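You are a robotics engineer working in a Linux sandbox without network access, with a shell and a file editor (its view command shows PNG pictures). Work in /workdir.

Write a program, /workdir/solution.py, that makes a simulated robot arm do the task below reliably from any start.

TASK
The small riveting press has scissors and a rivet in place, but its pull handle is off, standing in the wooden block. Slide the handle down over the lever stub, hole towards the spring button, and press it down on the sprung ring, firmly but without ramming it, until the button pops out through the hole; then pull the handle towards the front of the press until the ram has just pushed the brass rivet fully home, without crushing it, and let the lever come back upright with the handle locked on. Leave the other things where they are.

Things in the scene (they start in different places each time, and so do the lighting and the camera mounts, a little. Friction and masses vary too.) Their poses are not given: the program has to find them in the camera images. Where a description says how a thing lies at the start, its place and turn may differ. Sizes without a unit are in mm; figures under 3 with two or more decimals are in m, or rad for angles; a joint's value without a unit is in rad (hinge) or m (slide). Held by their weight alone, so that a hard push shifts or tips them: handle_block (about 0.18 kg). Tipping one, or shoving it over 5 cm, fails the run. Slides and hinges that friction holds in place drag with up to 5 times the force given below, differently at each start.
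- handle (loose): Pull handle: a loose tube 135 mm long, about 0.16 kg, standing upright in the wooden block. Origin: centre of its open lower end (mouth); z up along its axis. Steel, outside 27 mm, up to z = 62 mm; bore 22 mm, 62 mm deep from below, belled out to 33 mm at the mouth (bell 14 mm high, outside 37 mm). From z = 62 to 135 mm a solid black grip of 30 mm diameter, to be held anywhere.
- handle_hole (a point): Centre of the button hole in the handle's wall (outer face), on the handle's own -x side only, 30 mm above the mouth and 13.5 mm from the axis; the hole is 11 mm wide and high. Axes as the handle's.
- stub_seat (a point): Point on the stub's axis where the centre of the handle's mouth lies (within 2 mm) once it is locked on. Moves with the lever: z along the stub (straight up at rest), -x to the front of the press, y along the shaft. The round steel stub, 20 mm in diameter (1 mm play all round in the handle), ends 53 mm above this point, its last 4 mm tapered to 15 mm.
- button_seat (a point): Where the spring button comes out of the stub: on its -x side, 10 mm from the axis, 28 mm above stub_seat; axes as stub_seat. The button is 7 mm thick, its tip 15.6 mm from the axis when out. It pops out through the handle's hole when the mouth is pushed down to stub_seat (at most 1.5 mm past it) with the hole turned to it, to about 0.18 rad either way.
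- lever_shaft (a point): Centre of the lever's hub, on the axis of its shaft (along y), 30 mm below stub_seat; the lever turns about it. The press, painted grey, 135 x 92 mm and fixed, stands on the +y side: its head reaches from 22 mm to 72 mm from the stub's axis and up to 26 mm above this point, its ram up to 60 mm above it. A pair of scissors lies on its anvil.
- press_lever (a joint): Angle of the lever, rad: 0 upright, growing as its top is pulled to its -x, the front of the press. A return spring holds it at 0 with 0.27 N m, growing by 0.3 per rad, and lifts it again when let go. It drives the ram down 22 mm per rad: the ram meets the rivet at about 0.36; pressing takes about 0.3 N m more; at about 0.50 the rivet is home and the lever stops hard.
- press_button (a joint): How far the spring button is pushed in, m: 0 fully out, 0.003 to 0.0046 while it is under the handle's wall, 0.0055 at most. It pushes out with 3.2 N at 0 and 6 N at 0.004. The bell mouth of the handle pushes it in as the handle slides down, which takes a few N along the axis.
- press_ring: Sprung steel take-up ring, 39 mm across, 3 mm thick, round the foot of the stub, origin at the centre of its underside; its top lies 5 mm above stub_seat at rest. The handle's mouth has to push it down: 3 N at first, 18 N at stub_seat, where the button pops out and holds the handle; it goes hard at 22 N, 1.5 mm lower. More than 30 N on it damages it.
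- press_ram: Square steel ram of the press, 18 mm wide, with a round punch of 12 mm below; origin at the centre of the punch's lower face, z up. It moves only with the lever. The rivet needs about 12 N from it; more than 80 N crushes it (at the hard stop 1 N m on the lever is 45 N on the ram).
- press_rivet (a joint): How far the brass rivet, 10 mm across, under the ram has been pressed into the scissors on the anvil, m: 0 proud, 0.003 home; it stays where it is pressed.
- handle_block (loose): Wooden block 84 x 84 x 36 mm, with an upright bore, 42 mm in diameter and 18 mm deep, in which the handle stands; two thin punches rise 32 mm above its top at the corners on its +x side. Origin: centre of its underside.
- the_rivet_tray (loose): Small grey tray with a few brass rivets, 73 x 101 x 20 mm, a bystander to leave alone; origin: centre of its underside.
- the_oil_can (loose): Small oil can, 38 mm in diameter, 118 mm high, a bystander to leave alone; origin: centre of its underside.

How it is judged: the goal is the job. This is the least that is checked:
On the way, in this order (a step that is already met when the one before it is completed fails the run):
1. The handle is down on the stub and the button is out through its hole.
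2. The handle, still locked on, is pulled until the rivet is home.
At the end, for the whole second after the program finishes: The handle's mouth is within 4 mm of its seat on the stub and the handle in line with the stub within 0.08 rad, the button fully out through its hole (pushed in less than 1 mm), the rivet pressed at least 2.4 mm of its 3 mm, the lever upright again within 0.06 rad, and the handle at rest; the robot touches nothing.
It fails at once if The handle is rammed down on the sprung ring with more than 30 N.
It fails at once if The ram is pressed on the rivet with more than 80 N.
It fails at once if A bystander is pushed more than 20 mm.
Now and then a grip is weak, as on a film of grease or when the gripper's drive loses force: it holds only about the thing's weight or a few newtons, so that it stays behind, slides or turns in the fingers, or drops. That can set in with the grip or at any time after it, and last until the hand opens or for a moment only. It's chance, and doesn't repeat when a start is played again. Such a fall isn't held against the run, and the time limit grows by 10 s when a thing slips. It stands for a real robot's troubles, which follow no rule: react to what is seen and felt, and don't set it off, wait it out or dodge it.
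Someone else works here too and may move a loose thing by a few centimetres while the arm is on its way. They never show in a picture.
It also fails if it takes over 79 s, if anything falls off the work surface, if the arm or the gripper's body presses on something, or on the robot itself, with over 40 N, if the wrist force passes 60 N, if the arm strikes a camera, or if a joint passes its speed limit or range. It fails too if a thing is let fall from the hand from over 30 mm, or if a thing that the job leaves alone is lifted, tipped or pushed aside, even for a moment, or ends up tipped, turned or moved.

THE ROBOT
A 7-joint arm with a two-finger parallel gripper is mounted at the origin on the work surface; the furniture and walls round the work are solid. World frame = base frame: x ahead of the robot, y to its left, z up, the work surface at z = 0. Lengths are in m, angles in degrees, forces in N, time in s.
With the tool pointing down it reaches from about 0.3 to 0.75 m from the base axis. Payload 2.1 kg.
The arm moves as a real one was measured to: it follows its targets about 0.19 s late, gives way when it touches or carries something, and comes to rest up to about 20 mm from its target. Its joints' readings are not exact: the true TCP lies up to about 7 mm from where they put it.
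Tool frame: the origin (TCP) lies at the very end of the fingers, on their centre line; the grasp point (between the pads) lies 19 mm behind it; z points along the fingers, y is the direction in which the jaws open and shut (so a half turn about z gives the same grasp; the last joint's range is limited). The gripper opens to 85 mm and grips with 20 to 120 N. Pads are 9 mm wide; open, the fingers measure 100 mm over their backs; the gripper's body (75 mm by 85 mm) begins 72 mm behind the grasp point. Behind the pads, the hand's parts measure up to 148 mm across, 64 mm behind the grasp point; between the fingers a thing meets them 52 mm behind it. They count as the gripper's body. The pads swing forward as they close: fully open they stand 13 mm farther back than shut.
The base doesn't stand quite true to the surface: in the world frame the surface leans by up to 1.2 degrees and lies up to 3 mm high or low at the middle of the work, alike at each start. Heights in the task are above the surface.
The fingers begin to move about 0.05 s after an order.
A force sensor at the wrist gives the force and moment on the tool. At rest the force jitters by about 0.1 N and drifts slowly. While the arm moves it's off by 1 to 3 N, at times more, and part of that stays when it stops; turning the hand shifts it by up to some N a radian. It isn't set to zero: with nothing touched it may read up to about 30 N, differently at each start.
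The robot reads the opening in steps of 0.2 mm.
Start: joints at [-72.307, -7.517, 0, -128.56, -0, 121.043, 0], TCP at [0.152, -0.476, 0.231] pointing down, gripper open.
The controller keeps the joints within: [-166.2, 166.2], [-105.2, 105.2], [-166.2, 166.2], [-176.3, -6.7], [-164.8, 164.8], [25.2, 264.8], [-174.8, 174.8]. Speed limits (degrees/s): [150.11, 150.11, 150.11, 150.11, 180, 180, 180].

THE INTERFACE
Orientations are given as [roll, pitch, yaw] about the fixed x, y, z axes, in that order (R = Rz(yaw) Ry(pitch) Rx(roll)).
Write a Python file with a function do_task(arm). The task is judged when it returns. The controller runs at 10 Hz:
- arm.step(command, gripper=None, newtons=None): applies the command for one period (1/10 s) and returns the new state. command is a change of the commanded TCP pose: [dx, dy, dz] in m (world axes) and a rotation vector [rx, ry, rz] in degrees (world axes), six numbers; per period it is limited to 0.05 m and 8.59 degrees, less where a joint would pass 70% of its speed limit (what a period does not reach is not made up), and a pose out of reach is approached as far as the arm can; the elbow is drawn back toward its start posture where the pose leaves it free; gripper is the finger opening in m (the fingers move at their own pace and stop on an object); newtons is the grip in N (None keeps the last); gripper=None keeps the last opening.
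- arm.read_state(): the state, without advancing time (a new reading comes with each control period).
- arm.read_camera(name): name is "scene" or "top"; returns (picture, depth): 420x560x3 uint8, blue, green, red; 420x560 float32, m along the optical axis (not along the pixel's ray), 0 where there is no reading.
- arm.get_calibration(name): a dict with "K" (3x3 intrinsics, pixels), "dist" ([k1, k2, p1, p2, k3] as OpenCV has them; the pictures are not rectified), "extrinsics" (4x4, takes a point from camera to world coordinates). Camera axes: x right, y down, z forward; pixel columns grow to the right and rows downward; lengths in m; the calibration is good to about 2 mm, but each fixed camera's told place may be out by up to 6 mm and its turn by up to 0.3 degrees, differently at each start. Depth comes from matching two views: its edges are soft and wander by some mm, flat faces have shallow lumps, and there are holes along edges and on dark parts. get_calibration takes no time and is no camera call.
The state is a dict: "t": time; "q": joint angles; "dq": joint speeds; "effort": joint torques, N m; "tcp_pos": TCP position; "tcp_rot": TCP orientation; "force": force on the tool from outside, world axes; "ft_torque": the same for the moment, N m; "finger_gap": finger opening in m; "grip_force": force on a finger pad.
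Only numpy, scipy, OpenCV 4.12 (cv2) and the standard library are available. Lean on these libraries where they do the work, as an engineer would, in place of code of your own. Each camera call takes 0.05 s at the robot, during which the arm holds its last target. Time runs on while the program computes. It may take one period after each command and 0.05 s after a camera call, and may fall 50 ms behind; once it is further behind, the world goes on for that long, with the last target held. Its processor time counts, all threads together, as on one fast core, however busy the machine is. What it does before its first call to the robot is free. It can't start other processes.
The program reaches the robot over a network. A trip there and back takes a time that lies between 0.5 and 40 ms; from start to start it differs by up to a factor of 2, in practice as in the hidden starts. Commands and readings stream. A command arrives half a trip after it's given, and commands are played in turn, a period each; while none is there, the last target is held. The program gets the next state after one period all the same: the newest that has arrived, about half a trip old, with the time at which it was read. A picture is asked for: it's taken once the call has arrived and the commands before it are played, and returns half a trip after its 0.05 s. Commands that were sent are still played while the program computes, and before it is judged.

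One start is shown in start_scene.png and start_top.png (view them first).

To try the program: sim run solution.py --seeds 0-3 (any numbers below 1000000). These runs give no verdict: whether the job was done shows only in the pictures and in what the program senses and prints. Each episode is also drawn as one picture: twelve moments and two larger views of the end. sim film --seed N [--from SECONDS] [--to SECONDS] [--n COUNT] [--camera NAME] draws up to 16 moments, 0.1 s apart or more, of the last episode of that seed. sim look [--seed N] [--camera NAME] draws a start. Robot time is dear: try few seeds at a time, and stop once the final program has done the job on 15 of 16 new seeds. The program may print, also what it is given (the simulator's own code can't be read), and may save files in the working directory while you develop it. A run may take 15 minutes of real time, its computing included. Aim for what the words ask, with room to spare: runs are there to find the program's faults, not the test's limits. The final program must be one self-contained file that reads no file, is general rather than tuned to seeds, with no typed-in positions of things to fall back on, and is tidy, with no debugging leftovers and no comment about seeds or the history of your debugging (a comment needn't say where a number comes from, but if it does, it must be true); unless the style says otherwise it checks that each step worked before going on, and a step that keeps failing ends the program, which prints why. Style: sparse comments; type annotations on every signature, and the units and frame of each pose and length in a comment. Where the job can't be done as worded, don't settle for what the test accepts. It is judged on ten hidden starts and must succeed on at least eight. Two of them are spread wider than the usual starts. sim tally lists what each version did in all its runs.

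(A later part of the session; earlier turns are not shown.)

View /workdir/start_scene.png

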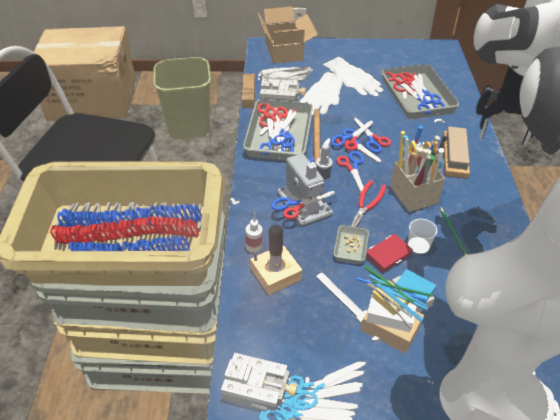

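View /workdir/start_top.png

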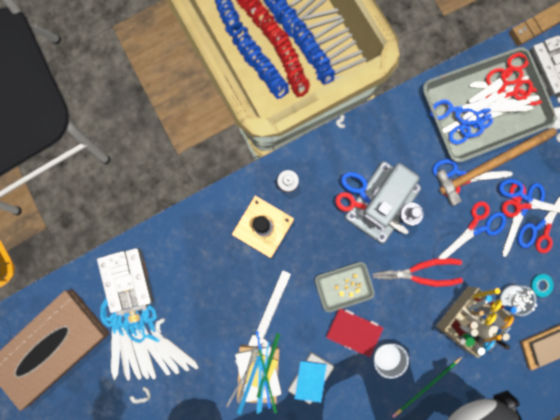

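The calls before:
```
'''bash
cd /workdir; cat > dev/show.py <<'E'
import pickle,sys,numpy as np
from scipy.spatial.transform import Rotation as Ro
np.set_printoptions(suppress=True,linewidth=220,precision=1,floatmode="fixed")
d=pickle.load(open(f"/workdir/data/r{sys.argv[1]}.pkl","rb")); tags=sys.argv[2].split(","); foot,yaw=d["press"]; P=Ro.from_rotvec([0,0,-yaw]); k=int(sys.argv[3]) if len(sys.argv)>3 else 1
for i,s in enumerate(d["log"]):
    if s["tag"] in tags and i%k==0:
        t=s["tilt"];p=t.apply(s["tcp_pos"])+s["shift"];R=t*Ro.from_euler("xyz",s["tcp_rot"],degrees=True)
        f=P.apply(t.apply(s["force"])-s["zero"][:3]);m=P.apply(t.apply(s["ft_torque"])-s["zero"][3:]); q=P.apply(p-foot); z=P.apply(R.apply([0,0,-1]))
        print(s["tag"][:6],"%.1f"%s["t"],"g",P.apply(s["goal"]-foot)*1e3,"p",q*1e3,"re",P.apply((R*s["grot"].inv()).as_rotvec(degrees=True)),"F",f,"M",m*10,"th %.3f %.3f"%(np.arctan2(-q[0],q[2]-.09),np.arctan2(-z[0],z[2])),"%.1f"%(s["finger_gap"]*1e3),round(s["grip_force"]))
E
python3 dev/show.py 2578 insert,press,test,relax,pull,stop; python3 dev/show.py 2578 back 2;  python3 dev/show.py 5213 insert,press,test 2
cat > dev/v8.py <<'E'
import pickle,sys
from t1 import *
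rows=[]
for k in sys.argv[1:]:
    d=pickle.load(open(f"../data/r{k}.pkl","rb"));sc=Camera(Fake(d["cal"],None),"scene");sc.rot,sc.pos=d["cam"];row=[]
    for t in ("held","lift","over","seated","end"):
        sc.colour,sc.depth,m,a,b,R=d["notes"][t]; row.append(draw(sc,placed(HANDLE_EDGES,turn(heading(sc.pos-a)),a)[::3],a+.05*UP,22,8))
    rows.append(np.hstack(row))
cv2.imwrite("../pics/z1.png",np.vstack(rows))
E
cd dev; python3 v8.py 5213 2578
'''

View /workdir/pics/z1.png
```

```text
insert 19.5 g [  0.0   0.0 263.3] p [ -0.3   1.2 265.7] re [0.1 0.0 0.1] F [-0.1  0.1 -0.1] M [ 0.2  0.1 -0.0] th 0.002 -0.001 27.7 79
insert 19.6 g [  0.0   0.0 261.3] p [  0.1   1.1 265.3] re [ 0.0 -0.0  0.1] F [-0.1  0.2  0.2] M [ 0.1  0.1 -0.1] th -0.001 0.000 27.7 79
insert 19.7 g [  0.0   0.0 259.3] p [  0.5   0.7 263.5] re [ 0.0 -0.1  0.1] F [-1.1 -0.5  0.7] M [ 0.3 -0.0  0.0] th -0.003 0.002 27.7 79
insert 19.8 g [ -0.0  -0.0 257.3] p [  0.4   0.0 261.0] re [ 0.0 -0.1  0.0] F [ 0.6 -0.4 -0.2] M [ 0.1  0.1 -0.1] th -0.002 0.002 27.7 79
insert 19.9 g [ -0.0  -0.0 255.3] p [  0.1  -0.5 258.7] re [ 0.0 -0.1 -0.0] F [ 0.0  0.1 -0.2] M [ 0.0 -0.0 -0.1] th -0.001 0.001 27.7 79
insert 20.0 g [ -0.0  -0.0 253.3] p [ -0.1  -0.6 256.6] re [ 0.0 -0.0 -0.0] F [-0.7 -0.2  0.1] M [ 0.1  0.1 -0.0] th 0.001 0.001 27.7 79
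insert 20.1 g [ -0.0  -0.0 251.3] p [ -0.2  -0.0 254.6] re [ 0.1 -0.0 -0.0] F [-1.1 -0.3  0.2] M [0.1 0.1 0.0] th 0.001 0.000 27.7 79
insert 20.2 g [ -0.1  -0.0 249.3] p [ -0.2   0.7 252.7] re [ 0.1 -0.0  0.1] F [-0.6  0.5  0.7] M [ 0.2 -0.1  0.0] th 0.001 0.001 27.7 79
insert 20.3 g [ -0.1  -0.0 247.3] p [ -0.2   0.8 250.8] re [ 0.0 -0.0  0.1] F [-0.5  0.8  0.0] M [ 0.3 -0.1  0.0] th 0.002 0.001 27.7 79
insert 20.4 g [ -0.1  -0.0 245.3] p [ -0.3   0.5 248.8] re [-0.0 -0.0  0.1] F [-0.2  0.2  0.1] M [0.1 0.0 0.0] th 0.002 0.001 27.7 79
insert 20.5 g [ -0.1  -0.0 243.3] p [ -0.5   0.2 246.9] re [-0.0 -0.0  0.1] F [ 0.1  0.1 -0.3] M [ 0.1 -0.1 -0.1] th 0.003 0.001 27.7 79
insert 20.6 g [ -0.1  -0.0 241.3] p [ -0.6  -0.2 245.1] re [-0.0 -0.0  0.0] F [-0.2 -0.3  0.2] M [ 0.2 -0.1 -0.1] th 0.004 0.001 27.7 79
insert 20.7 g [ -0.1  -0.0 239.3] p [ -0.4  -0.6 243.4] re [-0.0 -0.1  0.0] F [-0.1 -0.4  0.8] M [-0.7 -0.9 -0.2] th 0.003 0.002 27.7 79
insert 20.8 g [ -0.1  -0.0 237.3] p [ -0.1  -0.8 241.9] re [-0.0 -0.2 -0.0] F [-0.2 -0.3  0.6] M [-1.4 -1.4 -0.1] th 0.000 0.003 27.7 79
insert 20.9 g [ -0.1  -0.0 235.3] p [  0.4  -0.8 240.6] re [-0.0 -0.3 -0.0] F [ 0.0 -1.3  0.2] M [-2.1 -2.3 -0.2] th -0.002 0.005 27.7 79
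insert 21.0 g [ -0.1  -0.1 233.3] p [  0.7  -0.8 239.3] re [-0.1 -0.4  0.0] F [ 0.5 -0.4  1.0] M [-2.6 -2.9  0.0] th -0.005 0.006 27.7 79
insert 21.1 g [ -0.1  -0.1 231.3] p [  1.0  -1.0 238.1] re [-0.1 -0.4  0.0] F [ 0.6 -1.2  1.3] M [-3.1 -3.8 -0.2] th -0.007 0.008 27.7 79
insert 21.2 g [ -0.0  -0.2 229.3] p [  1.2  -1.3 237.0] re [-0.1 -0.5  0.0] F [ 1.2 -0.8  0.7] M [-3.9 -4.5 -0.2] th -0.008 0.009 27.7 79
insert 21.3 g [  0.1  -0.3 227.3] p [  1.1  -1.5 235.9] re [-0.1 -0.5 -0.0] F [ 1.3 -0.6  0.4] M [-4.8 -6.2 -0.0] th -0.007 0.009 27.7 79
insert 21.4 g [  0.2  -0.3 225.3] p [  0.9  -1.9 234.4] re [-0.1 -0.4 -0.1] F [ 2.0 -1.7  0.8] M [-4.2 -9.2 -0.2] th -0.006 0.007 27.7 79
insert 21.5 g [  0.6  -0.7 223.3] p [  1.1  -1.9 232.6] re [-0.1 -0.3 -0.1] F [ 2.0 -1.1  0.9] M [-5.2 -9.2 -0.1] th -0.007 0.006 27.7 79
insert 21.6 g [  0.9  -0.9 221.3] p [  1.3  -1.9 230.7] re [-0.1 -0.3 -0.0] F [ 1.3 -1.6  0.9] M [-5.0 -6.7 -0.2] th -0.009 0.004 27.7 79
insert 21.7 g [  1.1  -1.1 219.3] p [  1.7  -1.8 228.4] re [-0.1 -0.2 -0.0] F [ 0.8 -0.9  0.8] M [-3.8 -4.3 -0.1] th -0.012 0.003 27.7 79
insert 21.8 g [  1.2  -1.1 217.3] p [  1.8  -1.7 225.6] re [-0.1 -0.1  0.0] F [ 1.3 -1.1  1.8] M [-6.0 -2.5 -0.0] th -0.013 0.003 27.7 79
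insert 21.9 g [  1.3  -1.3 215.3] p [  1.7  -1.8 224.2] re [-0.1 -0.1  0.0] F [ 0.3 -1.0  3.6] M [-4.3 -1.9 -0.1] th -0.012 0.003 27.7 79
insert 22.0 g [  1.3  -1.3 213.3] p [  1.7  -1.9 223.9] re [-0.1 -0.2  0.0] F [-0.1 -1.2  3.4] M [-3.8 -1.4 -0.1] th -0.012 0.003 27.7 79
insert 22.1 g [  1.3  -1.3 211.3] p [  1.7  -1.9 223.0] re [-0.1 -0.2 -0.0] F [ 0.6 -0.6  4.0] M [-3.6 -1.4  0.0] th -0.012 0.003 27.7 79
insert 22.2 g [  1.3  -1.3 209.3] p [  1.6  -1.9 221.8] re [-0.0 -0.2 -0.0] F [ 0.1 -0.6  3.8] M [-3.7 -1.6  0.1] th -0.012 0.003 27.7 79
insert 22.3 g [  1.3  -1.3 207.3] p [  1.6  -1.9 220.5] re [-0.0 -0.2 -0.0] F [ 1.0 -0.9  4.8] M [-4.0 -1.7 -0.1] th -0.012 0.004 27.7 79
insert 22.4 g [  1.4  -1.4 205.3] p [  1.6  -1.9 219.2] re [-0.0 -0.2 -0.0] F [ 0.4 -1.3  5.0] M [-3.8 -1.7 -0.1] th -0.012 0.004 27.7 79
insert 22.5 g [  1.4  -1.5 203.3] p [  1.5  -1.9 218.1] re [-0.0 -0.3 -0.0] F [ 0.6 -0.8  5.3] M [-3.8 -1.9 -0.1] th -0.012 0.005 27.7 79
insert 22.6 g [  1.4  -1.5 201.3] p [  1.5  -1.9 216.9] re [-0.0 -0.3 -0.0] F [ 0.8 -0.3  3.7] M [-4.5 -4.0 -0.1] th -0.011 0.005 27.7 79
insert 22.7 g [  1.4  -1.5 199.3] p [  1.5  -1.9 214.0] re [-0.0 -0.3 -0.0] F [ 1.5 -1.1  3.4] M [-4.4 -4.4 -0.0] th -0.012 0.005 27.7 79
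insert 22.8 g [  1.6  -1.7 197.3] p [  1.6  -1.9 210.7] re [-0.0 -0.2 -0.0] F [ 1.5 -0.8  3.7] M [-4.3 -4.3 -0.1] th -0.013 0.004 27.7 79
insert 22.9 g [  1.8  -1.8 195.3] p [  1.7  -2.0 208.0] re [-0.0 -0.1 -0.0] F [ 0.7 -0.6  3.3] M [-4.4 -3.7  0.1] th -0.014 0.002 27.7 79
press 23.0 g [  1.8  -1.8 208.0] p [  1.8  -2.0 205.9] re [-0.0 -0.0 -0.0] F [ 0.2 -0.7  6.0] M [-3.5 -1.7  0.0] th -0.015 0.000 27.7 79
press 23.1 g [  1.8  -1.8 208.0] p [  1.8  -2.0 205.8] re [-0.0  0.0 -0.0] F [-0.4 -0.7  5.3] M [-4.6 -2.1 -0.0] th -0.015 -0.000 27.7 79
press 23.2 g [  1.8  -1.8 208.0] p [  1.7  -2.0 205.7] re [-0.0  0.0 -0.0] F [ 0.1 -0.9  6.9] M [-4.5 -3.0  0.0] th -0.015 -0.000 27.7 79
press 23.3 g [  1.8  -1.8 208.0] p [  1.6  -2.0 205.5] re [-0.0  0.0 -0.0] F [ 0.3 -0.9  7.6] M [-4.4 -4.2 -0.1] th -0.014 -0.001 27.7 79
press 23.4 g [  1.8  -1.8 208.0] p [  1.5  -2.0 204.8] re [-0.0  0.1 -0.0] F [ 1.1 -1.4  9.4] M [-4.9 -6.8 -0.1] th -0.013 -0.002 27.7 80
press 23.5 g [  1.8  -1.8 208.0] p [  1.5  -2.0 204.3] re [-0.0  0.1 -0.0] F [ 1.4 -1.0 10.5] M [-4.7 -7.1  0.0] th -0.013 -0.002 27.7 80
press 23.6 g [  1.9  -1.8 208.0] p [  1.5  -2.0 203.6] re [-0.0  0.1 -0.0] F [ 0.5 -0.8 12.3] M [-4.5 -4.8  0.0] th -0.013 -0.002 27.7 80
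press 23.7 g [  1.9  -1.8 208.0] p [  1.5  -2.0 202.7] re [-0.0  0.1 -0.0] F [ 0.4 -1.1 14.4] M [-4.5 -4.1 -0.1] th -0.013 -0.002 27.7 80
press 23.8 g [  1.9  -1.8 208.0] p [  1.4  -2.0 201.2] re [-0.0  0.1 -0.0] F [ 0.3 -1.1 17.1] M [-4.2 -3.5  0.0] th -0.013 -0.002 27.7 80
press 23.9 g [  1.9  -1.8 208.0] p [  1.4  -1.9 200.7] re [-0.0  0.1 -0.0] F [ 0.8 -0.9 17.9] M [-4.1 -4.1 -0.2] th -0.013 -0.001 27.7 80
press 24.0 g [  1.9  -1.8 208.0] p [  1.4  -1.9 200.6] re [-0.0  0.1 -0.0] F [ 1.0 -1.0 18.1] M [-4.4 -4.1 -0.0] th -0.013 -0.001 27.7 80
press 24.1 g [  1.9  -1.8 208.0] p [  1.4  -1.9 200.4] re [-0.0  0.1 -0.0] F [ 0.8 -1.3 19.1] M [-4.5 -4.8 -0.2] th -0.012 -0.002 27.7 80
press 24.2 g [  1.9  -1.8 208.0] p [  1.3  -2.0 199.9] re [-0.0  0.1 -0.0] F [ 0.9 -1.1 20.9] M [-4.4 -5.5  0.0] th -0.012 -0.002 27.7 80
press 24.3 g [  1.9  -1.8 208.0] p [  1.3  -1.9 199.6] re [-0.0  0.1 -0.0] F [ 0.8 -1.1 21.6] M [-4.3 -4.9 -0.0] th -0.012 -0.003 27.7 80
press 24.4 g [  1.9  -1.8 208.0] p [  1.4  -1.9 199.4] re [-0.0  0.2 -0.0] F [ 0.5 -1.0 21.7] M [-4.4 -3.9 -0.0] th -0.012 -0.003 27.7 80
press 24.5 g [  1.9  -1.8 208.0] p [  1.4  -1.9 199.2] re [-0.0  0.1 -0.0] F [ 0.4 -1.1 22.1] M [-4.2 -3.7 -0.0] th -0.013 -0.003 27.7 80
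press 24.6 g [  1.9  -1.8 208.0] p [  1.4  -1.9 198.9] re [-0.0  0.1 -0.0] F [ 0.2 -1.1 22.7] M [-4.0 -3.3 -0.1] th -0.012 -0.002 27.7 80
press 24.7 g [  1.9  -1.8 208.0] p [  1.4  -1.9 198.8] re [-0.0  0.1 -0.0] F [ 0.3 -0.8 23.0] M [-4.1 -3.1 -0.0] th -0.012 -0.002 27.7 80
press 24.8 g [  1.9  -1.8 208.0] p [  1.4  -1.9 198.8] re [-0.0  0.1 -0.0] F [ 0.5 -0.8 23.4] M [-4.1 -3.0 -0.0] th -0.012 -0.002 27.7 80
press 24.9 g [  1.9  -1.8 208.0] p [  1.4  -1.9 198.8] re [-0.0  0.1 -0.0] F [ 0.1 -0.9 23.4] M [-4.0 -2.8  0.0] th -0.012 -0.002 27.7 80
press 25.0 g [  1.9  -1.8 208.0] p [  1.4  -1.9 198.8] re [-0.0  0.1 -0.0] F [ 0.1 -0.9 23.5] M [-4.2 -2.6 -0.0] th -0.013 -0.002 27.7 80
press 25.1 g [  1.9  -1.8 208.0] p [  1.4  -1.9 198.8] re [-0.0  0.1 -0.0] F [ 0.2 -0.8 23.8] M [-4.1 -2.2 -0.0] th -0.013 -0.002 27.7 80
press 25.2 g [  1.9  -1.8 208.0] p [  1.4  -1.9 198.7] re [-0.0  0.1 -0.0] F [ 0.2 -0.7 24.0] M [-4.1 -2.1  0.0] th -0.013 -0.002 27.7 80
press 25.3 g [  1.9  -1.8 208.0] p [  1.4  -1.9 198.7] re [-0.0  0.1 -0.0] F [ 0.0 -0.9 24.2] M [-4.1 -1.9 -0.0] th -0.013 -0.002 27.7 80
press 25.4 g [  1.9  -1.8 208.0] p [  1.4  -1.9 198.8] re [-0.0  0.1 -0.0] F [-0.2 -0.9 24.0] M [-4.0 -1.7 -0.0] th -0.013 -0.002 27.7 80
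press 25.5 g [  1.9  -1.8 208.0] p [  1.4  -1.9 198.8] re [-0.0  0.1 -0.0] F [-0.1 -0.7 24.1] M [-3.9 -1.5 -0.1] th -0.013 -0.002 27.7 80
press 25.6 g [  1.9  -1.8 208.0] p [  1.4  -1.9 198.8] re [-0.0  0.1 -0.0] F [-0.3 -0.8 24.1] M [-4.1 -1.3  0.0] th -0.013 -0.002 27.7 80
press 25.7 g [  1.9  -1.8 208.0] p [  1.4  -1.9 198.8] re [-0.0  0.1 -0.0] F [-0.3 -0.8 24.0] M [-4.0 -1.0 -0.0] th -0.013 -0.002 27.7 80
press 25.8 g [  1.9  -1.8 208.0] p [  1.4  -1.9 198.7] re [-0.0  0.1 -0.0] F [-0.3 -0.8 24.3] M [-4.0 -0.8  0.0] th -0.013 -0.002 27.7 80
press 25.9 g [  1.9  -1.8 208.0] p [  1.4  -1.9 198.8] re [-0.0  0.1 -0.0] F [-0.4 -0.6 24.3] M [-3.9 -0.6 -0.1] th -0.013 -0.002 27.7 80
press 26.0 g [  1.9  -1.8 208.0] p [  1.5  -1.9 198.8] re [-0.0  0.1 -0.0] F [-0.5 -0.6 24.0] M [-4.0 -0.3  0.0] th -0.013 -0.002 27.7 80
press 26.1 g [  1.9  -1.8 208.0] p [  1.5  -1.9 198.7] re [ 0.0  0.1 -0.0] F [-0.4 -0.8 24.3] M [-4.0 -0.3 -0.0] th -0.013 -0.002 27.7 80
press 26.2 g [  1.9  -1.8 208.0] p [  1.5  -1.9 198.8] re [ 0.0  0.1 -0.0] F [-0.6 -0.8 24.2] M [-4.0  0.0  0.1] th -0.013 -0.002 27.7 80
press 26.3 g [  1.9  -1.8 208.0] p [  1.5  -1.9 198.8] re [ 0.0  0.1 -0.0] F [-0.5 -0.7 24.3] M [-4.0  0.3  0.0] th -0.014 -0.002 27.7 80
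press 26.4 g [  1.9  -1.8 208.0] p [  1.5  -1.9 198.8] re [ 0.0  0.1 -0.0] F [-0.6 -0.7 24.1] M [-4.0  0.4  0.0] th -0.014 -0.002 27.7 80
test 26.5 g [  1.9  -1.8 208.0] p [  1.5  -1.9 198.8] re [ 0.0  0.1 -0.0] F [-0.8 -0.6 24.2] M [-3.8  0.9 -0.1] th -0.014 -0.002 27.7 80
test 26.6 g [  1.9  -1.8 208.0] p [  1.6  -1.8 198.8] re [ 0.0  0.1 -0.0] F [-1.1 -0.9 22.7] M [-3.9  2.3  0.0] th -0.015 -0.001 27.7 81
test 26.7 g [  1.9  -1.8 208.0] p [  1.7  -1.8 199.2] re [ 0.0  0.0 -0.0] F [-1.5 -1.1 21.2] M [-3.7  3.7 -0.1] th -0.016 -0.001 27.7 81
test 26.8 g [  1.9  -1.8 208.0] p [  1.9  -1.8 200.4] re [ 0.0 -0.0  0.0] F [-2.8 -1.1 18.7] M [-3.4  8.4 -0.0] th -0.017 0.001 27.7 80
test 26.9 g [  1.9  -1.8 208.0] p [  2.0  -1.7 200.9] re [-0.0 -0.1  0.0] F [-3.2 -0.9 16.0] M [-3.6  9.1  0.0] th -0.018 0.002 27.7 80
test 27.0 g [  1.9  -1.8 208.0] p [  2.1  -1.8 201.2] re [-0.0 -0.1  0.0] F [-3.2 -0.9 13.1] M [-3.7  9.0 -0.1] th -0.018 0.002 27.7 80
test 27.1 g [  1.9  -1.8 208.0] p [  2.1  -1.8 201.4] re [-0.0 -0.1  0.0] F [-3.1 -0.7 10.5] M [-3.8  8.9  0.0] th -0.019 0.002 27.7 80
test 27.2 g [  1.9  -1.8 208.0] p [  2.1  -1.8 201.6] re [-0.0 -0.1  0.0] F [-3.0 -1.0  7.7] M [-4.1  8.5  0.1] th -0.019 0.003 27.7 80
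test 27.3 g [  1.9  -1.8 208.0] p [  2.2  -1.8 201.9] re [-0.0 -0.2  0.0] F [-2.9 -0.9  4.7] M [-4.3  8.3  0.1] th -0.019 0.003 27.7 80
test 27.4 g [  1.9  -1.8 208.0] p [  2.2  -1.8 202.1] re [-0.0 -0.2  0.0] F [-3.2 -1.0  1.7] M [-4.4  8.1  0.1] th -0.020 0.003 27.7 80
test 27.5 g [  1.9  -1.8 208.0] p [  2.3  -1.8 202.4] re [-0.0 -0.2  0.0] F [-3.1 -0.9 -1.3] M [-4.6  7.7  0.1] th -0.020 0.003 27.7 79
test 27.6 g [  1.9  -1.8 208.0] p [  2.3  -1.8 202.6] re [-0.0 -0.2  0.0] F [-3.0 -0.9 -4.0] M [-4.9  7.3 -0.1] th -0.020 0.003 27.7 79
test 27.7 g [  1.9  -1.8 208.0] p [  2.3  -1.9 202.8] re [-0.0 -0.2  0.0] F [-2.8 -1.1 -5.8] M [-5.0  6.9  0.1] th -0.021 0.003 27.7 79
test 27.8 g [  1.9  -1.8 208.0] p [  2.3  -1.9 202.8] re [-0.0 -0.2  0.0] F [-3.0 -1.0 -6.9] M [-5.1  6.5  0.0] th -0.021 0.003 27.7 79
test 27.9 g [  1.9  -1.8 208.0] p [  2.3  -1.9 202.9] re [-0.0 -0.2  0.0] F [-3.0 -1.0 -8.1] M [-5.3  6.3  0.0] th -0.021 0.003 27.7 79
test 28.0 g [  1.9  -1.8 208.0] p [  2.3  -1.9 203.0] re [-0.0 -0.2  0.0] F [-2.9 -0.9 -8.4] M [-5.3  5.9  0.1] th -0.021 0.003 27.7 79
relax 28.1 g [  1.9  -1.8 203.0] p [  2.3  -1.9 203.0] re [-0.0 -0.2  0.0] F [-2.5 -0.9 -8.7] M [-5.4  5.5  0.1] th -0.021 0.003 27.7 79
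relax 28.2 g [  1.9  -1.8 203.0] p [  1.9  -1.9 202.0] re [-0.0 -0.1  0.0] F [-1.3 -0.9  5.3] M [-4.4  1.3  0.0] th -0.017 0.001 27.7 79
relax 28.3 g [  1.9  -1.8 203.0] p [  1.9  -1.9 202.0] re [-0.0 -0.1  0.0] F [-0.7 -0.9  3.6] M [-4.9  0.4  0.0] th -0.017 0.001 27.7 79
relax 28.4 g [  1.9  -1.8 203.0] p [  1.8  -1.9 202.0] re [-0.0 -0.1  0.0] F [-0.7 -0.8  3.4] M [-5.1  0.4  0.0] th -0.016 0.001 27.7 79
relax 28.5 g [  1.9  -1.8 203.0] p [  1.9  -1.9 202.0] re [-0.0 -0.1  0.0] F [-0.7 -0.8  3.7] M [-5.1  0.4  0.0] th -0.017 0.001 27.7 79
pull 28.7 g [ -0.4  -1.9 201.9] p [  1.9  -1.9 202.0] re [-0.0  1.1  0.0] F [-0.7 -1.0  3.8] M [-5.1  0.3  0.0] th -0.017 0.001 27.7 79
pull 28.8 g [ -2.6  -1.9 201.9] p [  2.1  -1.8 201.7] re [0.0 2.0 0.0] F [-3.0 -0.3  8.8] M [-2.6 11.3  0.2] th -0.019 0.004 27.7 80
pull 28.9 g [ -4.8  -1.9 201.8] p [  1.5  -1.8 201.8] re [ 0.1  1.5 -0.0] F [-1.9 -0.4  7.4] M [-1.3  7.7  0.1] th -0.014 0.017 27.7 80
pull 29.0 g [ -7.0  -1.9 201.6] p [  0.2  -1.7 201.8] re [ 0.1  1.0 -0.0] F [ 0.2 -0.3  6.4] M [-2.8  1.6  0.1] th -0.001 0.031 27.7 80
pull 29.1 g [ -9.2  -1.9 201.4] p [ -1.4  -1.7 201.8] re [ 0.0  1.0 -0.0] F [0.9 0.0 5.9] M [-2.7 -1.6  0.2] th 0.013 0.042 27.7 80
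pull 29.2 g [-11.3  -1.9 201.2] p [ -2.7  -1.6 201.7] re [ 0.0  1.2 -0.1] F [-0.1 -0.5  6.4] M [-2.3 -2.3  0.1] th 0.024 0.053 27.7 80
pull 29.3 g [-13.5  -1.9 200.9] p [ -4.2  -1.6 201.6] re [-0.0  1.2 -0.1] F [ 0.7 -1.0  6.9] M [-1.6 -3.7  0.2] th 0.038 0.065 27.7 80
pull 29.4 g [-15.7  -1.9 200.6] p [ -6.0  -1.5 201.4] re [-0.0  1.2 -0.1] F [1.7 0.3 6.5] M [-1.2 -6.2  0.2] th 0.054 0.079 27.7 80
pull 29.5 g [-17.9  -1.9 200.2] p [ -7.7  -1.5 201.3] re [-0.1  1.3 -0.1] F [1.6 0.1 6.2] M [-0.8 -6.6  0.0] th 0.069 0.093 27.7 80
pull 29.6 g [-20.1  -1.9 199.8] p [ -9.5  -1.3 201.1] re [-0.1  1.3 -0.1] F [ 1.9 -0.0  6.7] M [ 0.0 -6.5  0.1] th 0.085 0.108 27.7 80
pull 29.7 g [-22.2  -1.9 199.3] p [-11.4  -1.2 200.8] re [-0.2  1.3 -0.1] F [1.6 0.1 7.1] M [ 0.6 -7.0 -0.0] th 0.102 0.124 27.7 80
pull 29.8 g [-24.4  -1.9 198.8] p [-13.3  -1.1 200.6] re [-0.2  1.4 -0.2] F [1.4 0.1 6.5] M [ 1.1 -7.4  0.2] th 0.120 0.141 27.7 80
pull 29.9 g [-26.5  -1.9 198.3] p [-15.3  -0.9 200.2] re [-0.2  1.4 -0.2] F [ 1.6 -0.8  7.2] M [ 0.8 -7.4  0.3] th 0.138 0.158 27.7 80
pull 30.0 g [-28.6  -1.9 197.7] p [-17.3  -0.8 199.9] re [-0.2  1.4 -0.3] F [1.8 0.3 7.0] M [ 0.8 -7.6  0.2] th 0.156 0.176 27.7 80
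pull 30.1 g [-30.7  -1.9 197.0] p [-19.4  -0.7 199.5] re [-0.2  1.4 -0.4] F [ 0.9 -0.0  7.2] M [ 0.6 -7.8  0.3] th 0.175 0.195 27.7 80
pull 30.2 g [-32.8  -1.9 196.4] p [-21.5  -0.6 199.0] re [-0.1  1.5 -0.4] F [1.2 0.6 6.8] M [ 0.6 -7.8  0.4] th 0.195 0.214 27.7 80
pull 30.3 g [-34.9  -1.9 195.7] p [-23.6  -0.5 198.5] re [-0.1  1.5 -0.4] F [1.3 0.3 7.1] M [ 0.4 -7.9  0.3] th 0.214 0.233 27.7 80
pull 30.4 g [-37.0  -1.9 194.9] p [-25.8  -0.3 197.9] re [-0.0  1.5 -0.3] F [1.8 0.6 6.7] M [ 0.3 -7.9  0.2] th 0.234 0.253 27.7 80
pull 30.5 g [-39.1  -1.9 194.1] p [-28.0  -0.2 197.3] re [ 0.0  1.5 -0.3] F [ 1.0 -0.6  7.2] M [ 0.1 -8.0  0.3] th 0.255 0.273 27.7 80
pull 30.6 g [-39.7  -1.9 193.8] p [-30.2  -0.0 196.6] re [ 0.1 -0.2 -0.3] F [ 1.3 -0.5  8.4] M [ 0.2 -9.3  0.2] th 0.276 0.293 27.7 80
pull 30.7 g [-40.3  -1.9 193.6] p [-32.3  -0.1 195.9] re [ 0.0  0.6 -0.3] F [2.6 0.0 5.4] M [ -1.3 -16.8  -0.8] th 0.296 0.300 27.7 80
pull 30.8 g [-40.9  -1.9 193.3] p [-31.9   0.2 196.0] re [ 0.1  1.4 -0.4] F [ 0.4 -1.1  8.9] M [-0.8 -4.1 -0.8] th 0.293 0.307 27.7 80
pull 30.9 g [-41.5  -1.9 193.1] p [-33.6   0.2 195.4] re [ 0.2  0.3 -0.3] F [ 1.2 -0.2  7.2] M [ 0.9 -6.4  0.1] th 0.309 0.323 27.7 80
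pull 31.0 g [-42.1  -1.9 192.8] p [-35.5   0.2 194.8] re [ 0.1  0.8 -0.4] F [ 2.6 -0.3  5.3] M [  0.1 -15.4  -0.4] th 0.327 0.331 27.7 80
pull 31.1 g [-42.7  -1.9 192.6] p [-35.2   0.5 194.8] re [ 0.2  1.4 -0.4] F [ 0.0 -0.4  7.9] M [-1.4 -3.6 -0.8] th 0.324 0.338 27.7 80
pull 31.2 g [-43.3  -1.9 192.3] p [-36.9   0.5 194.2] re [ 0.3  0.4 -0.3] F [-0.2 -0.3  7.6] M [-0.4 -6.3 -0.1] th 0.340 0.354 27.7 80
pull 31.3 g [-43.9  -1.9 192.0] p [-38.8   0.4 193.5] re [ 0.2  0.8 -0.4] F [ 3.0 -0.3  4.8] M [ -0.7 -16.5  -0.5] th 0.358 0.362 27.7 80
pull 31.4 g [-44.5  -1.9 191.7] p [-38.6   0.7 193.5] re [ 0.3  1.4 -0.4] F [-0.2 -1.1  8.7] M [-2.2 -3.6 -0.9] th 0.357 0.370 27.7 80
pull 31.5 g [-45.1  -1.9 191.5] p [-39.5   0.8 193.1] re [ 0.4  0.4 -0.3] F [-0.0 -0.2  7.7] M [-0.1 -5.5 -0.6] th 0.366 0.386 27.7 80
pull 31.6 g [-45.7  -1.9 191.2] p [-41.3   0.7 192.5] re [ 0.3  0.4 -0.4] F [ 3.7 -0.1  4.6] M [ -1.2 -17.1  -1.0] th 0.383 0.394 27.7 80
pull 31.7 g [-46.3  -1.9 190.9] p [-41.3   1.0 192.5] re [ 0.3  1.0 -0.4] F [ 0.4 -0.9  7.3] M [-1.4 -6.0 -1.2] th 0.383 0.402 27.7 80
pull 31.8 g [-46.9  -1.9 190.6] p [-42.1   1.0 192.1] re [ 0.4  0.4 -0.3] F [-0.4 -0.6  7.9] M [-0.2 -4.6 -0.6] th 0.391 0.413 27.7 80
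pull 31.9 g [-47.5  -1.9 190.3] p [-43.5   1.1 191.5] re [ 0.4  0.3 -0.3] F [ 1.7 -0.0  5.9] M [-0.6 -8.8 -0.7] th 0.405 0.423 27.7 80
pull 32.0 g [-48.1  -1.9 190.0] p [-44.2   1.2 191.1] re [ 0.4  0.7 -0.4] F [ 0.9 -0.6  6.5] M [-1.4 -7.0 -1.2] th 0.412 0.430 27.7 80
pull 32.1 g [-48.7  -1.9 189.7] p [-44.9   1.3 190.8] re [ 0.5  0.6 -0.3] F [ 0.5 -0.5  6.3] M [-0.6 -5.0 -0.8] th 0.419 0.439 27.7 80
pull 32.2 g [-49.3  -1.9 189.4] p [-45.9   1.3 190.3] re [ 0.5  0.4 -0.3] F [ 0.2 -1.1  6.6] M [-1.1 -6.2 -1.1] th 0.429 0.448 27.7 80
pull 32.3 g [-49.9  -1.9 189.1] p [-46.7   1.4 189.9] re [ 0.5  0.5 -0.2] F [ 0.4 -0.7  6.5] M [-1.2 -6.3 -1.1] th 0.437 0.456 27.7 80
pull 32.4 g [-50.4  -1.9 188.8] p [-47.4   1.5 189.6] re [ 0.6  0.6 -0.2] F [-0.1 -0.0  6.6] M [-1.1 -5.3 -0.8] th 0.445 0.464 27.7 80
pull 32.5 g [-51.0  -1.9 188.5] p [-48.2   1.5 189.1] re [ 0.6  0.5 -0.2] F [ 0.3 -0.5  6.7] M [-1.1 -5.2 -1.0] th 0.453 0.472 27.7 80
pull 32.6 g [-51.6  -1.9 188.1] p [-49.0   1.6 188.7] re [ 0.6  0.5 -0.2] F [ 0.1 -0.8  6.4] M [-1.1 -5.3 -1.1] th 0.461 0.480 27.7 80
pull 32.7 g [-52.2  -1.9 187.8] p [-49.8   1.7 188.3] re [ 0.6  0.6 -0.2] F [ 0.1 -0.8  7.1] M [-1.1 -4.9 -1.1] th 0.469 0.488 27.7 80
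pull 32.8 g [-52.8  -1.9 187.5] p [-50.5   1.7 187.9] re [ 0.6  0.6 -0.2] F [0.1 0.0 6.2] M [-1.2 -4.5 -1.0] th 0.476 0.496 27.7 80
pull 32.9 g [-53.3  -1.9 187.2] p [-51.3   1.8 187.5] re [ 0.7  0.6 -0.2] F [ 0.5 -0.3  7.1] M [-1.2 -4.6 -1.2] th 0.484 0.503 27.7 80
pull 33.0 g [-53.9  -1.9 186.8] p [-52.0   1.9 187.1] re [ 0.7  0.6 -0.1] F [-0.6 -0.7  7.0] M [-1.1 -4.5 -1.0] th 0.492 0.511 27.7 80
pull 33.1 g [-54.5  -1.9 186.5] p [-52.7   1.9 186.7] re [ 0.7  0.6 -0.1] F [-0.6 -0.9  6.2] M [-1.2 -4.1 -1.2] th 0.499 0.518 27.7 80
pull 33.2 g [-55.0  -1.9 186.2] p [-53.1   2.0 186.5] re [ 0.7  0.5 -0.1] F [-0.1 -0.8  7.3] M [-1.6 -4.4 -1.3] th 0.503 0.527 27.7 80
pull 33.3 g [-55.6  -1.9 185.8] p [-53.4   2.0 186.4] re [ 0.7  0.3 -0.1] F [ 0.8 -0.8  6.7] M [-0.9 -5.1 -1.1] th 0.506 0.535 27.7 80
pull 33.4 g [-56.2  -1.9 185.5] p [-53.7   2.1 186.3] re [ 0.7  0.1 -0.1] F [ 0.5 -0.7  6.2] M [-1.2 -5.8 -1.3] th 0.509 0.542 27.7 80
pull 33.5 g [-56.7  -1.9 185.1] p [-53.9   2.1 186.2] re [ 0.7 -0.1 -0.1] F [ 0.6 -0.6  6.4] M [-0.9 -6.6 -1.1] th 0.511 0.547 27.7 80
pull 33.6 g [-57.3  -1.9 184.8] p [-54.1   2.2 186.2] re [ 0.7 -0.2 -0.1] F [ 0.9 -0.5  6.7] M [-0.9 -7.0 -1.2] th 0.512 0.551 27.7 80
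pull 33.7 g [-57.9  -1.9 184.4] p [-54.2   2.2 186.2] re [ 0.7 -0.3 -0.1] F [ 1.1 -0.4  6.8] M [-1.0 -7.0 -1.2] th 0.513 0.554 27.7 80
pull 33.8 g [-58.4  -1.9 184.0] p [-54.4   2.2 186.1] re [ 0.7 -0.4 -0.1] F [ 1.7 -0.2  6.3] M [-0.8 -8.5 -1.0] th 0.515 0.557 27.7 80
pull 33.9 g [-59.0  -1.9 183.7] p [-54.5   2.2 186.0] re [ 0.7 -0.4 -0.1] F [ 1.3 -0.7  6.8] M [-1.0 -9.0 -1.2] th 0.516 0.560 27.7 80
pull 34.0 g [-59.5  -1.9 183.3] p [-54.6   2.2 186.0] re [ 0.7 -0.5 -0.1] F [ 1.9 -0.6  6.5] M [-0.6 -9.3 -1.0] th 0.517 0.562 27.7 80
pull 34.1 g [-60.1  -1.9 182.9] p [-54.7   2.3 186.0] re [ 0.7 -0.6 -0.1] F [ 1.8 -0.4  6.8] M [ -0.7 -10.0  -1.0] th 0.518 0.565 27.7 80
pull 34.2 g [-60.6  -1.9 182.6] p [-54.8   2.3 185.9] re [ 0.7 -0.6 -0.1] F [ 2.1 -0.5  6.7] M [ -0.5 -10.3  -0.9] th 0.519 0.567 27.7 80
pull 34.3 g [-61.1  -1.9 182.2] p [-54.9   2.2 185.9] re [ 0.7 -0.7 -0.1] F [ 2.3 -0.7  6.8] M [ -0.5 -11.3  -0.8] th 0.520 0.569 27.7 80
pull 34.4 g [-61.7  -1.9 181.8] p [-55.1   2.2 185.9] re [ 0.7 -0.8 -0.1] F [ 2.2 -0.4  6.7] M [ -0.1 -11.9  -0.7] th 0.521 0.571 27.7 80
pull 34.5 g [-62.2  -1.9 181.4] p [-55.2   2.3 185.8] re [ 0.6 -0.8 -0.1] F [ 2.9 -0.3  7.0] M [ -0.3 -12.6  -0.8] th 0.522 0.573 27.7 80
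pull 34.6 g [-62.8  -1.9 181.0] p [-55.2   2.3 185.8] re [ 0.6 -0.9 -0.1] F [ 2.5 -0.2  7.6] M [ -0.2 -13.0  -0.7] th 0.523 0.575 27.7 80
pull 34.7 g [-63.3  -1.9 180.7] p [-55.3   2.3 185.7] re [ 0.6 -1.0 -0.1] F [ 2.9 -0.4  7.0] M [  0.1 -13.2  -0.7] th 0.524 0.577 27.7 80
pull 34.8 g [-63.8  -1.9 180.3] p [-55.4   2.3 185.7] re [ 0.6 -1.0 -0.1] F [ 3.3 -0.3  6.9] M [  0.1 -13.7  -0.6] th 0.525 0.579 27.7 80
pull 34.9 g [-64.4  -1.9 179.9] p [-55.5   2.4 185.6] re [ 0.6 -1.1 -0.1] F [ 3.6 -0.3  7.2] M [  0.1 -14.5  -0.7] th 0.526 0.581 27.7 80
pull 35.0 g [-64.9  -1.9 179.5] p [-55.6   2.4 185.6] re [ 0.6 -1.1 -0.1] F [ 3.9 -0.4  7.3] M [  0.6 -14.9  -0.5] th 0.527 0.583 27.7 80
pull 35.1 g [-65.4  -1.9 179.1] p [-55.7   2.4 185.6] re [ 0.6 -1.2 -0.1] F [ 4.1 -0.2  7.5] M [  0.7 -15.4  -0.3] th 0.528 0.584 27.7 80
pull 35.2 g [-65.9  -1.9 178.7] p [-55.8   2.4 185.5] re [ 0.6 -1.2 -0.1] F [ 4.0 -0.1  7.6] M [  0.9 -15.9  -0.2] th 0.528 0.586 27.7 80
pull 35.3 g [-66.5  -1.9 178.3] p [-55.8   2.4 185.5] re [ 0.7 -1.3 -0.1] F [4.2 0.0 7.7] M [  0.6 -16.2  -0.4] th 0.529 0.588 27.7 80
pull 35.4 g [-67.0  -1.9 177.8] p [-55.9   2.4 185.4] re [ 0.6 -1.3 -0.1] F [4.1 0.3 7.8] M [  1.2 -16.6  -0.2] th 0.530 0.589 27.7 80
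pull 35.5 g [-67.5  -1.9 177.4] p [-56.0   2.4 185.4] re [ 0.6 -1.4 -0.1] F [ 4.7 -0.2  7.8] M [  1.2 -17.2  -0.0] th 0.531 0.591 27.7 80
pull 35.6 g [-68.0  -1.9 177.0] p [-56.1   2.5 185.3] re [ 0.6 -1.4 -0.1] F [ 4.8 -0.1  7.7] M [  0.9 -17.8  -0.1] th 0.532 0.593 27.7 80
pull 35.7 g [-68.5  -1.9 176.6] p [-56.1   2.5 185.3] re [ 0.6 -1.5 -0.1] F [ 4.9 -0.0  8.1] M [  1.0 -18.2   0.0] th 0.532 0.594 27.7 80
pull 35.8 g [-69.0  -1.9 176.2] p [-56.2   2.5 185.3] re [ 0.7 -1.5 -0.1] F [ 5.1 -0.2  8.1] M [  0.6 -18.5  -0.2] th 0.533 0.596 27.7 80
stop 35.9 g [-69.0  -1.9 176.2] p [-56.3   2.5 185.2] re [ 0.7 -1.6 -0.1] F [ 5.1 -0.1  8.5] M [  1.2 -19.0  -0.1] th 0.534 0.597 27.7 80
back 36.1 g [-56.3  -1.9 185.4] p [-56.3   2.6 185.2] re [ 0.7 -2.4 -0.2] F [ 5.3 -0.2  8.4] M [  1.0 -19.0  -0.5] th 0.534 0.598 27.7 80
back 36.3 g [-51.2  -1.9 188.3] p [-54.5   2.4 186.7] re [ 0.6 -4.0  0.0] F [ 0.9 -0.8  1.5] M [-4.0 -4.0 -2.9] th 0.513 0.572 27.7 79
back 36.5 g [-46.1  -1.9 191.0] p [-49.6   1.8 189.5] re [ 0.7 -4.0  0.1] F [ 1.4 -1.5  2.2] M [-3.8 -3.7 -2.5] th 0.463 0.520 27.7 79
back 36.7 g [-40.7  -1.9 193.4] p [-44.5   1.2 192.0] re [ 0.7 -4.1  0.0] F [ 1.7 -1.7  3.6] M [-4.2 -4.9 -2.6] th 0.411 0.468 27.7 80
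back 36.9 g [-35.3  -1.9 195.5] p [-39.3   0.8 194.3] re [ 0.7 -4.2 -0.0] F [ 1.1 -2.6  2.4] M [-4.5 -5.9 -2.4] th 0.360 0.417 27.7 80
back 37.1 g [-29.8  -1.9 197.3] p [-33.9   0.4 196.3] re [ 0.6 -4.3 -0.1] F [ 0.9 -1.5  3.1] M [-4.7 -6.5 -2.1] th 0.309 0.365 27.7 80
back 37.3 g [-24.1  -1.9 198.9] p [-28.5  -0.0 198.0] re [ 0.5 -4.3 -0.1] F [ 1.4 -1.2  3.2] M [-4.9 -7.3 -1.9] th 0.258 0.314 27.7 80
back 37.5 g [-18.4  -1.9 200.1] p [-22.9  -0.3 199.5] re [ 0.4 -4.4 -0.1] F [ 2.2 -0.5  3.2] M [-4.9 -7.7 -1.5] th 0.206 0.262 27.7 80
back 37.7 g [-12.7  -1.9 201.0] p [-17.3  -0.6 200.7] re [ 0.2 -4.5 -0.1] F [ 1.8 -0.7  3.7] M [-4.8 -8.3 -1.2] th 0.155 0.210 27.7 80
back 37.9 g [ -6.9  -1.9 201.6] p [-11.7  -0.9 201.5] re [ 0.1 -4.5 -0.1] F [ 2.6 -1.2  4.0] M [-5.0 -8.8 -0.9] th 0.105 0.158 27.7 80
back 38.1 g [ -1.1  -1.9 201.9] p [ -6.1  -1.2 202.0] re [-0.0 -4.5 -0.0] F [ 1.2 -1.6  2.6] M [-4.9 -9.3 -0.6] th 0.055 0.105 27.7 80
back 38.3 g [  1.9  -1.9 202.0] p [ -0.7  -1.3 202.2] re [-0.1 -2.9  0.0] F [ 3.5 -1.1  3.9] M [-4.9 -8.2 -0.3] th 0.006 0.051 27.7 80
back 38.5 g [  1.9  -1.9 202.0] p [  2.2  -1.2 202.0] re [-0.1 -1.6  0.1] F [-0.1 -1.3  6.1] M [-5.2  0.7 -0.2] th -0.020 0.027 27.7 80
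insert 19.9 g [  0.0   0.0 261.8] p [ -1.5   2.4 266.0] re [-0.1 -0.0  0.3] F [-0.0 -0.1  0.0] M [0.2 0.4 0.0] th 0.009 0.000 27.7 79
insert 20.1 g [  0.0   0.0 257.8] p [  0.7  -2.3 263.1] re [-0.0 -0.1 -0.3] F [ 0.8 -0.4 -0.2] M [-0.2  0.1  0.1] th -0.004 0.002 27.7 79
insert 20.3 g [  0.0   0.0 253.8] p [ -0.5  -1.8 259.0] re [-0.0 -0.1 -0.2] F [ 0.7 -0.4 -0.3] M [-0.3 -0.1  0.0] th 0.003 0.002 27.7 79
insert 20.5 g [  0.0   0.0 249.8] p [ -2.4   2.3 255.2] re [-0.0 -0.1  0.3] F [0.2 0.4 0.2] M [ 0.3  0.2 -0.1] th 0.015 0.002 27.7 79
insert 20.7 g [  0.0   0.0 245.8] p [ -1.1   0.6 251.2] re [-0.0 -0.1  0.1] F [-0.3 -0.5 -0.8] M [ 0.1  0.1 -0.1] th 0.007 0.001 27.7 79
insert 20.9 g [  0.0   0.0 241.8] p [  0.8  -2.4 247.2] re [-0.0 -0.0 -0.3] F [ 0.4 -0.8 -0.5] M [-0.3 -0.0  0.0] th -0.005 0.001 27.7 79
insert 21.1 g [  0.0   0.0 237.8] p [ -0.2  -0.0 243.2] re [-0.0 -0.0 -0.1] F [-0.2  0.5  0.1] M [-0.0  0.0 -0.0] th 0.001 0.001 27.7 79
insert 21.3 g [  0.2  -0.2 233.8] p [  0.2   1.0 240.6] re [ 0.0 -0.2  0.0] F [ 0.5 -0.2  0.6] M [-1.1 -0.7  0.0] th -0.001 0.003 27.7 79
insert 21.5 g [  0.2  -0.2 229.8] p [  0.9  -1.1 236.5] re [ 0.0 -0.1 -0.1] F [ 0.1 -0.1  0.1] M [ 0.5 -1.4 -0.0] th -0.006 0.002 27.7 79
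insert 21.7 g [  0.2  -0.2 225.8] p [  0.8  -0.5 231.8] re [-0.0 -0.1 -0.1] F [ 1.0 -0.0 -0.1] M [-2.0 -3.8 -0.0] th -0.006 0.002 27.7 79
insert 21.9 g [  0.4  -0.3 221.8] p [  1.1  -0.0 228.1] re [-0.0 -0.1 -0.0] F [0.7 0.3 0.6] M [-1.2 -2.5  0.0] th -0.008 0.002 27.7 79
insert 22.1 g [  0.4  -0.3 217.8] p [  0.9  -0.5 224.2] re [-0.0 -0.1 -0.1] F [ 1.0  0.2 -0.2] M [-0.9 -2.5 -0.0] th -0.007 0.002 27.7 79
insert 22.3 g [  0.4  -0.3 213.8] p [  0.9  -0.5 222.9] re [-0.0 -0.1 -0.1] F [ 0.1 -0.3  2.9] M [-2.3  0.4 -0.1] th -0.007 0.002 27.7 79
insert 22.5 g [  0.4  -0.3 209.8] p [  0.8  -0.5 221.5] re [ 0.0 -0.2 -0.1] F [ 0.3 -0.6  3.3] M [-2.5  0.1  0.0] th -0.006 0.003 27.7 79
insert 22.7 g [  0.4  -0.3 205.8] p [  0.7  -0.5 219.1] re [ 0.1 -0.3 -0.1] F [ 0.4 -0.7  4.3] M [-2.7  0.0 -0.1] th -0.005 0.005 27.7 79
insert 22.9 g [  0.4  -0.3 201.8] p [  0.6  -0.5 216.2] re [ 0.1 -0.3 -0.0] F [-0.0 -0.4  2.9] M [-1.9 -1.4 -0.1] th -0.005 0.004 27.7 79
insert 23.1 g [  0.5  -0.4 197.8] p [  0.7  -0.4 209.1] re [-0.0 -0.1 -0.0] F [ 0.4 -0.2  2.0] M [-1.6 -2.1 -0.1] th -0.006 0.002 27.7 79
press 23.3 g [  0.5  -0.4 209.1] p [  0.9  -0.3 206.2] re [-0.0 -0.1 -0.0] F [-0.5 -0.6  4.7] M [-3.0  0.9 -0.1] th -0.008 0.001 27.7 79
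press 23.5 g [  0.5  -0.4 209.1] p [  0.7  -0.4 205.9] re [-0.1 -0.0 -0.0] F [ 0.2 -0.0  7.6] M [-1.6 -2.1 -0.0] th -0.006 0.000 27.7 79
press 23.7 g [  0.5  -0.4 209.1] p [  0.4  -0.6 205.4] re [-0.1  0.0 -0.0] F [1.8 0.2 8.8] M [ 0.7 -6.9 -0.2] th -0.003 -0.001 27.7 79
press 23.9 g [  0.6  -0.4 209.1] p [  0.4  -0.6 203.8] re [-0.1  0.1 -0.0] F [ 1.2  0.4 12.5] M [-0.9 -4.5  0.3] th -0.004 -0.002 27.7 80
press 24.1 g [  0.6  -0.4 209.1] p [  0.4  -0.6 202.4] re [-0.1  0.1 -0.0] F [ 0.6 -0.2 16.2] M [-1.9 -2.9  0.1] th -0.004 -0.002 27.7 80
press 24.3 g [  0.6  -0.4 209.1] p [  0.3  -0.7 201.2] re [-0.1  0.0 -0.0] F [ 1.0 -0.6 20.1] M [-2.2 -2.8  0.1] th -0.003 -0.001 27.7 80
press 24.5 g [  0.6  -0.4 209.1] p [  0.2  -0.7 200.9] re [-0.1  0.1 -0.0] F [ 1.0 -0.3 20.8] M [-1.5 -3.9  0.0] th -0.002 -0.001 27.7 81
press 24.7 g [  0.6  -0.4 209.1] p [  0.2  -0.7 200.3] re [-0.1  0.1 -0.0] F [ 0.6 -0.7 22.4] M [-1.9 -3.6 -0.1] th -0.002 -0.002 27.7 81
press 24.9 g [  0.6  -0.4 209.1] p [  0.2  -0.7 200.1] re [-0.1  0.1 -0.0] F [ 0.2 -0.5 22.7] M [-2.5 -2.7 -0.0] th -0.002 -0.002 27.7 81
press 25.1 g [  0.6  -0.4 209.1] p [  0.2  -0.7 199.8] re [-0.1  0.1 -0.0] F [ 0.3 -0.7 23.5] M [-2.8 -2.3  0.0] th -0.002 -0.001 27.7 81
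press 25.3 g [  0.6  -0.4 209.1] p [  0.2  -0.7 199.8] re [-0.1  0.1 -0.0] F [ 0.0 -0.5 23.5] M [-2.6 -2.3 -0.0] th -0.002 -0.001 27.7 81
press 25.5 g [  0.6  -0.4 209.1] p [  0.2  -0.7 199.8] re [-0.1  0.1 -0.0] F [ 0.2 -0.6 23.6] M [-2.7 -2.3  0.0] th -0.002 -0.001 27.7 81
press 25.7 g [  0.6  -0.4 209.1] p [  0.2  -0.7 199.6] re [-0.1  0.1 -0.0] F [ 0.1 -0.4 24.0] M [-3.0 -2.0  0.0] th -0.002 -0.001 27.7 81
press 25.9 g [  0.6  -0.4 209.1] p [  0.3  -0.7 199.6] re [-0.1  0.1 -0.0] F [ 0.1 -0.7 24.1] M [-3.1 -1.8  0.1] th -0.002 -0.001 27.7 81
press 26.1 g [  0.6  -0.4 209.1] p [  0.3  -0.7 199.6] re [-0.1  0.1 -0.0] F [ 0.0 -0.7 24.2] M [-3.3 -1.5  0.0] th -0.002 -0.001 27.7 81
press 26.3 g [  0.6  -0.4 209.1] p [  0.3  -0.7 199.6] re [-0.1  0.1 -0.0] F [-0.0 -0.9 24.1] M [-3.5 -1.1  0.1] th -0.003 -0.001 27.7 81
press 26.5 g [  0.6  -0.4 209.1] p [  0.3  -0.6 199.6] re [-0.1  0.1 -0.0] F [-0.2 -0.7 24.3] M [-3.6 -0.9  0.1] th -0.003 -0.001 27.7 81
test 26.7 g [  0.6  -0.4 209.1] p [  0.3  -0.6 199.6] re [-0.1  0.1 -0.0] F [-0.3 -0.9 24.1] M [-3.9 -0.7  0.2] th -0.003 -0.001 27.7 81
test 26.9 g [  0.6  -0.4 209.1] p [  0.5  -0.6 199.7] re [-0.0  0.0 -0.0] F [-0.9 -1.2 21.1] M [-4.7  1.2  0.0] th -0.004 -0.001 27.7 81
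test 27.1 g [  0.6  -0.4 209.1] p [  0.8  -0.4 201.1] re [ 0.0 -0.1 -0.0] F [-1.7 -1.8 16.5] M [-7.2  6.4  0.1] th -0.007 0.002 27.7 81
test 27.3 g [  0.6  -0.4 209.1] p [  0.9  -0.3 202.8] re [ 0.1 -0.2 -0.0] F [-2.8 -1.6 12.2] M [-8.3  8.8  0.1] th -0.008 0.004 27.7 80
test 27.5 g [  0.6  -0.4 209.1] p [  1.0  -0.3 204.3] re [ 0.1 -0.3 -0.0] F [-2.3 -1.5  7.6] M [-7.6  8.1 -0.1] th -0.009 0.005 27.7 80
test 27.7 g [  0.6  -0.4 209.1] p [  1.3   0.0 206.6] re [ 0.1 -0.2 -0.0] F [-2.5 -2.1  2.6] M [-7.4  9.1  0.0] th -0.012 0.004 27.7 79
test 27.9 g [  0.6  -0.4 209.1] p [  1.6   0.2 207.6] re [ 0.1 -0.2 -0.0] F [-2.5 -2.4 -1.9] M [-7.0  9.6  0.2] th -0.013 0.004 27.7 79
```

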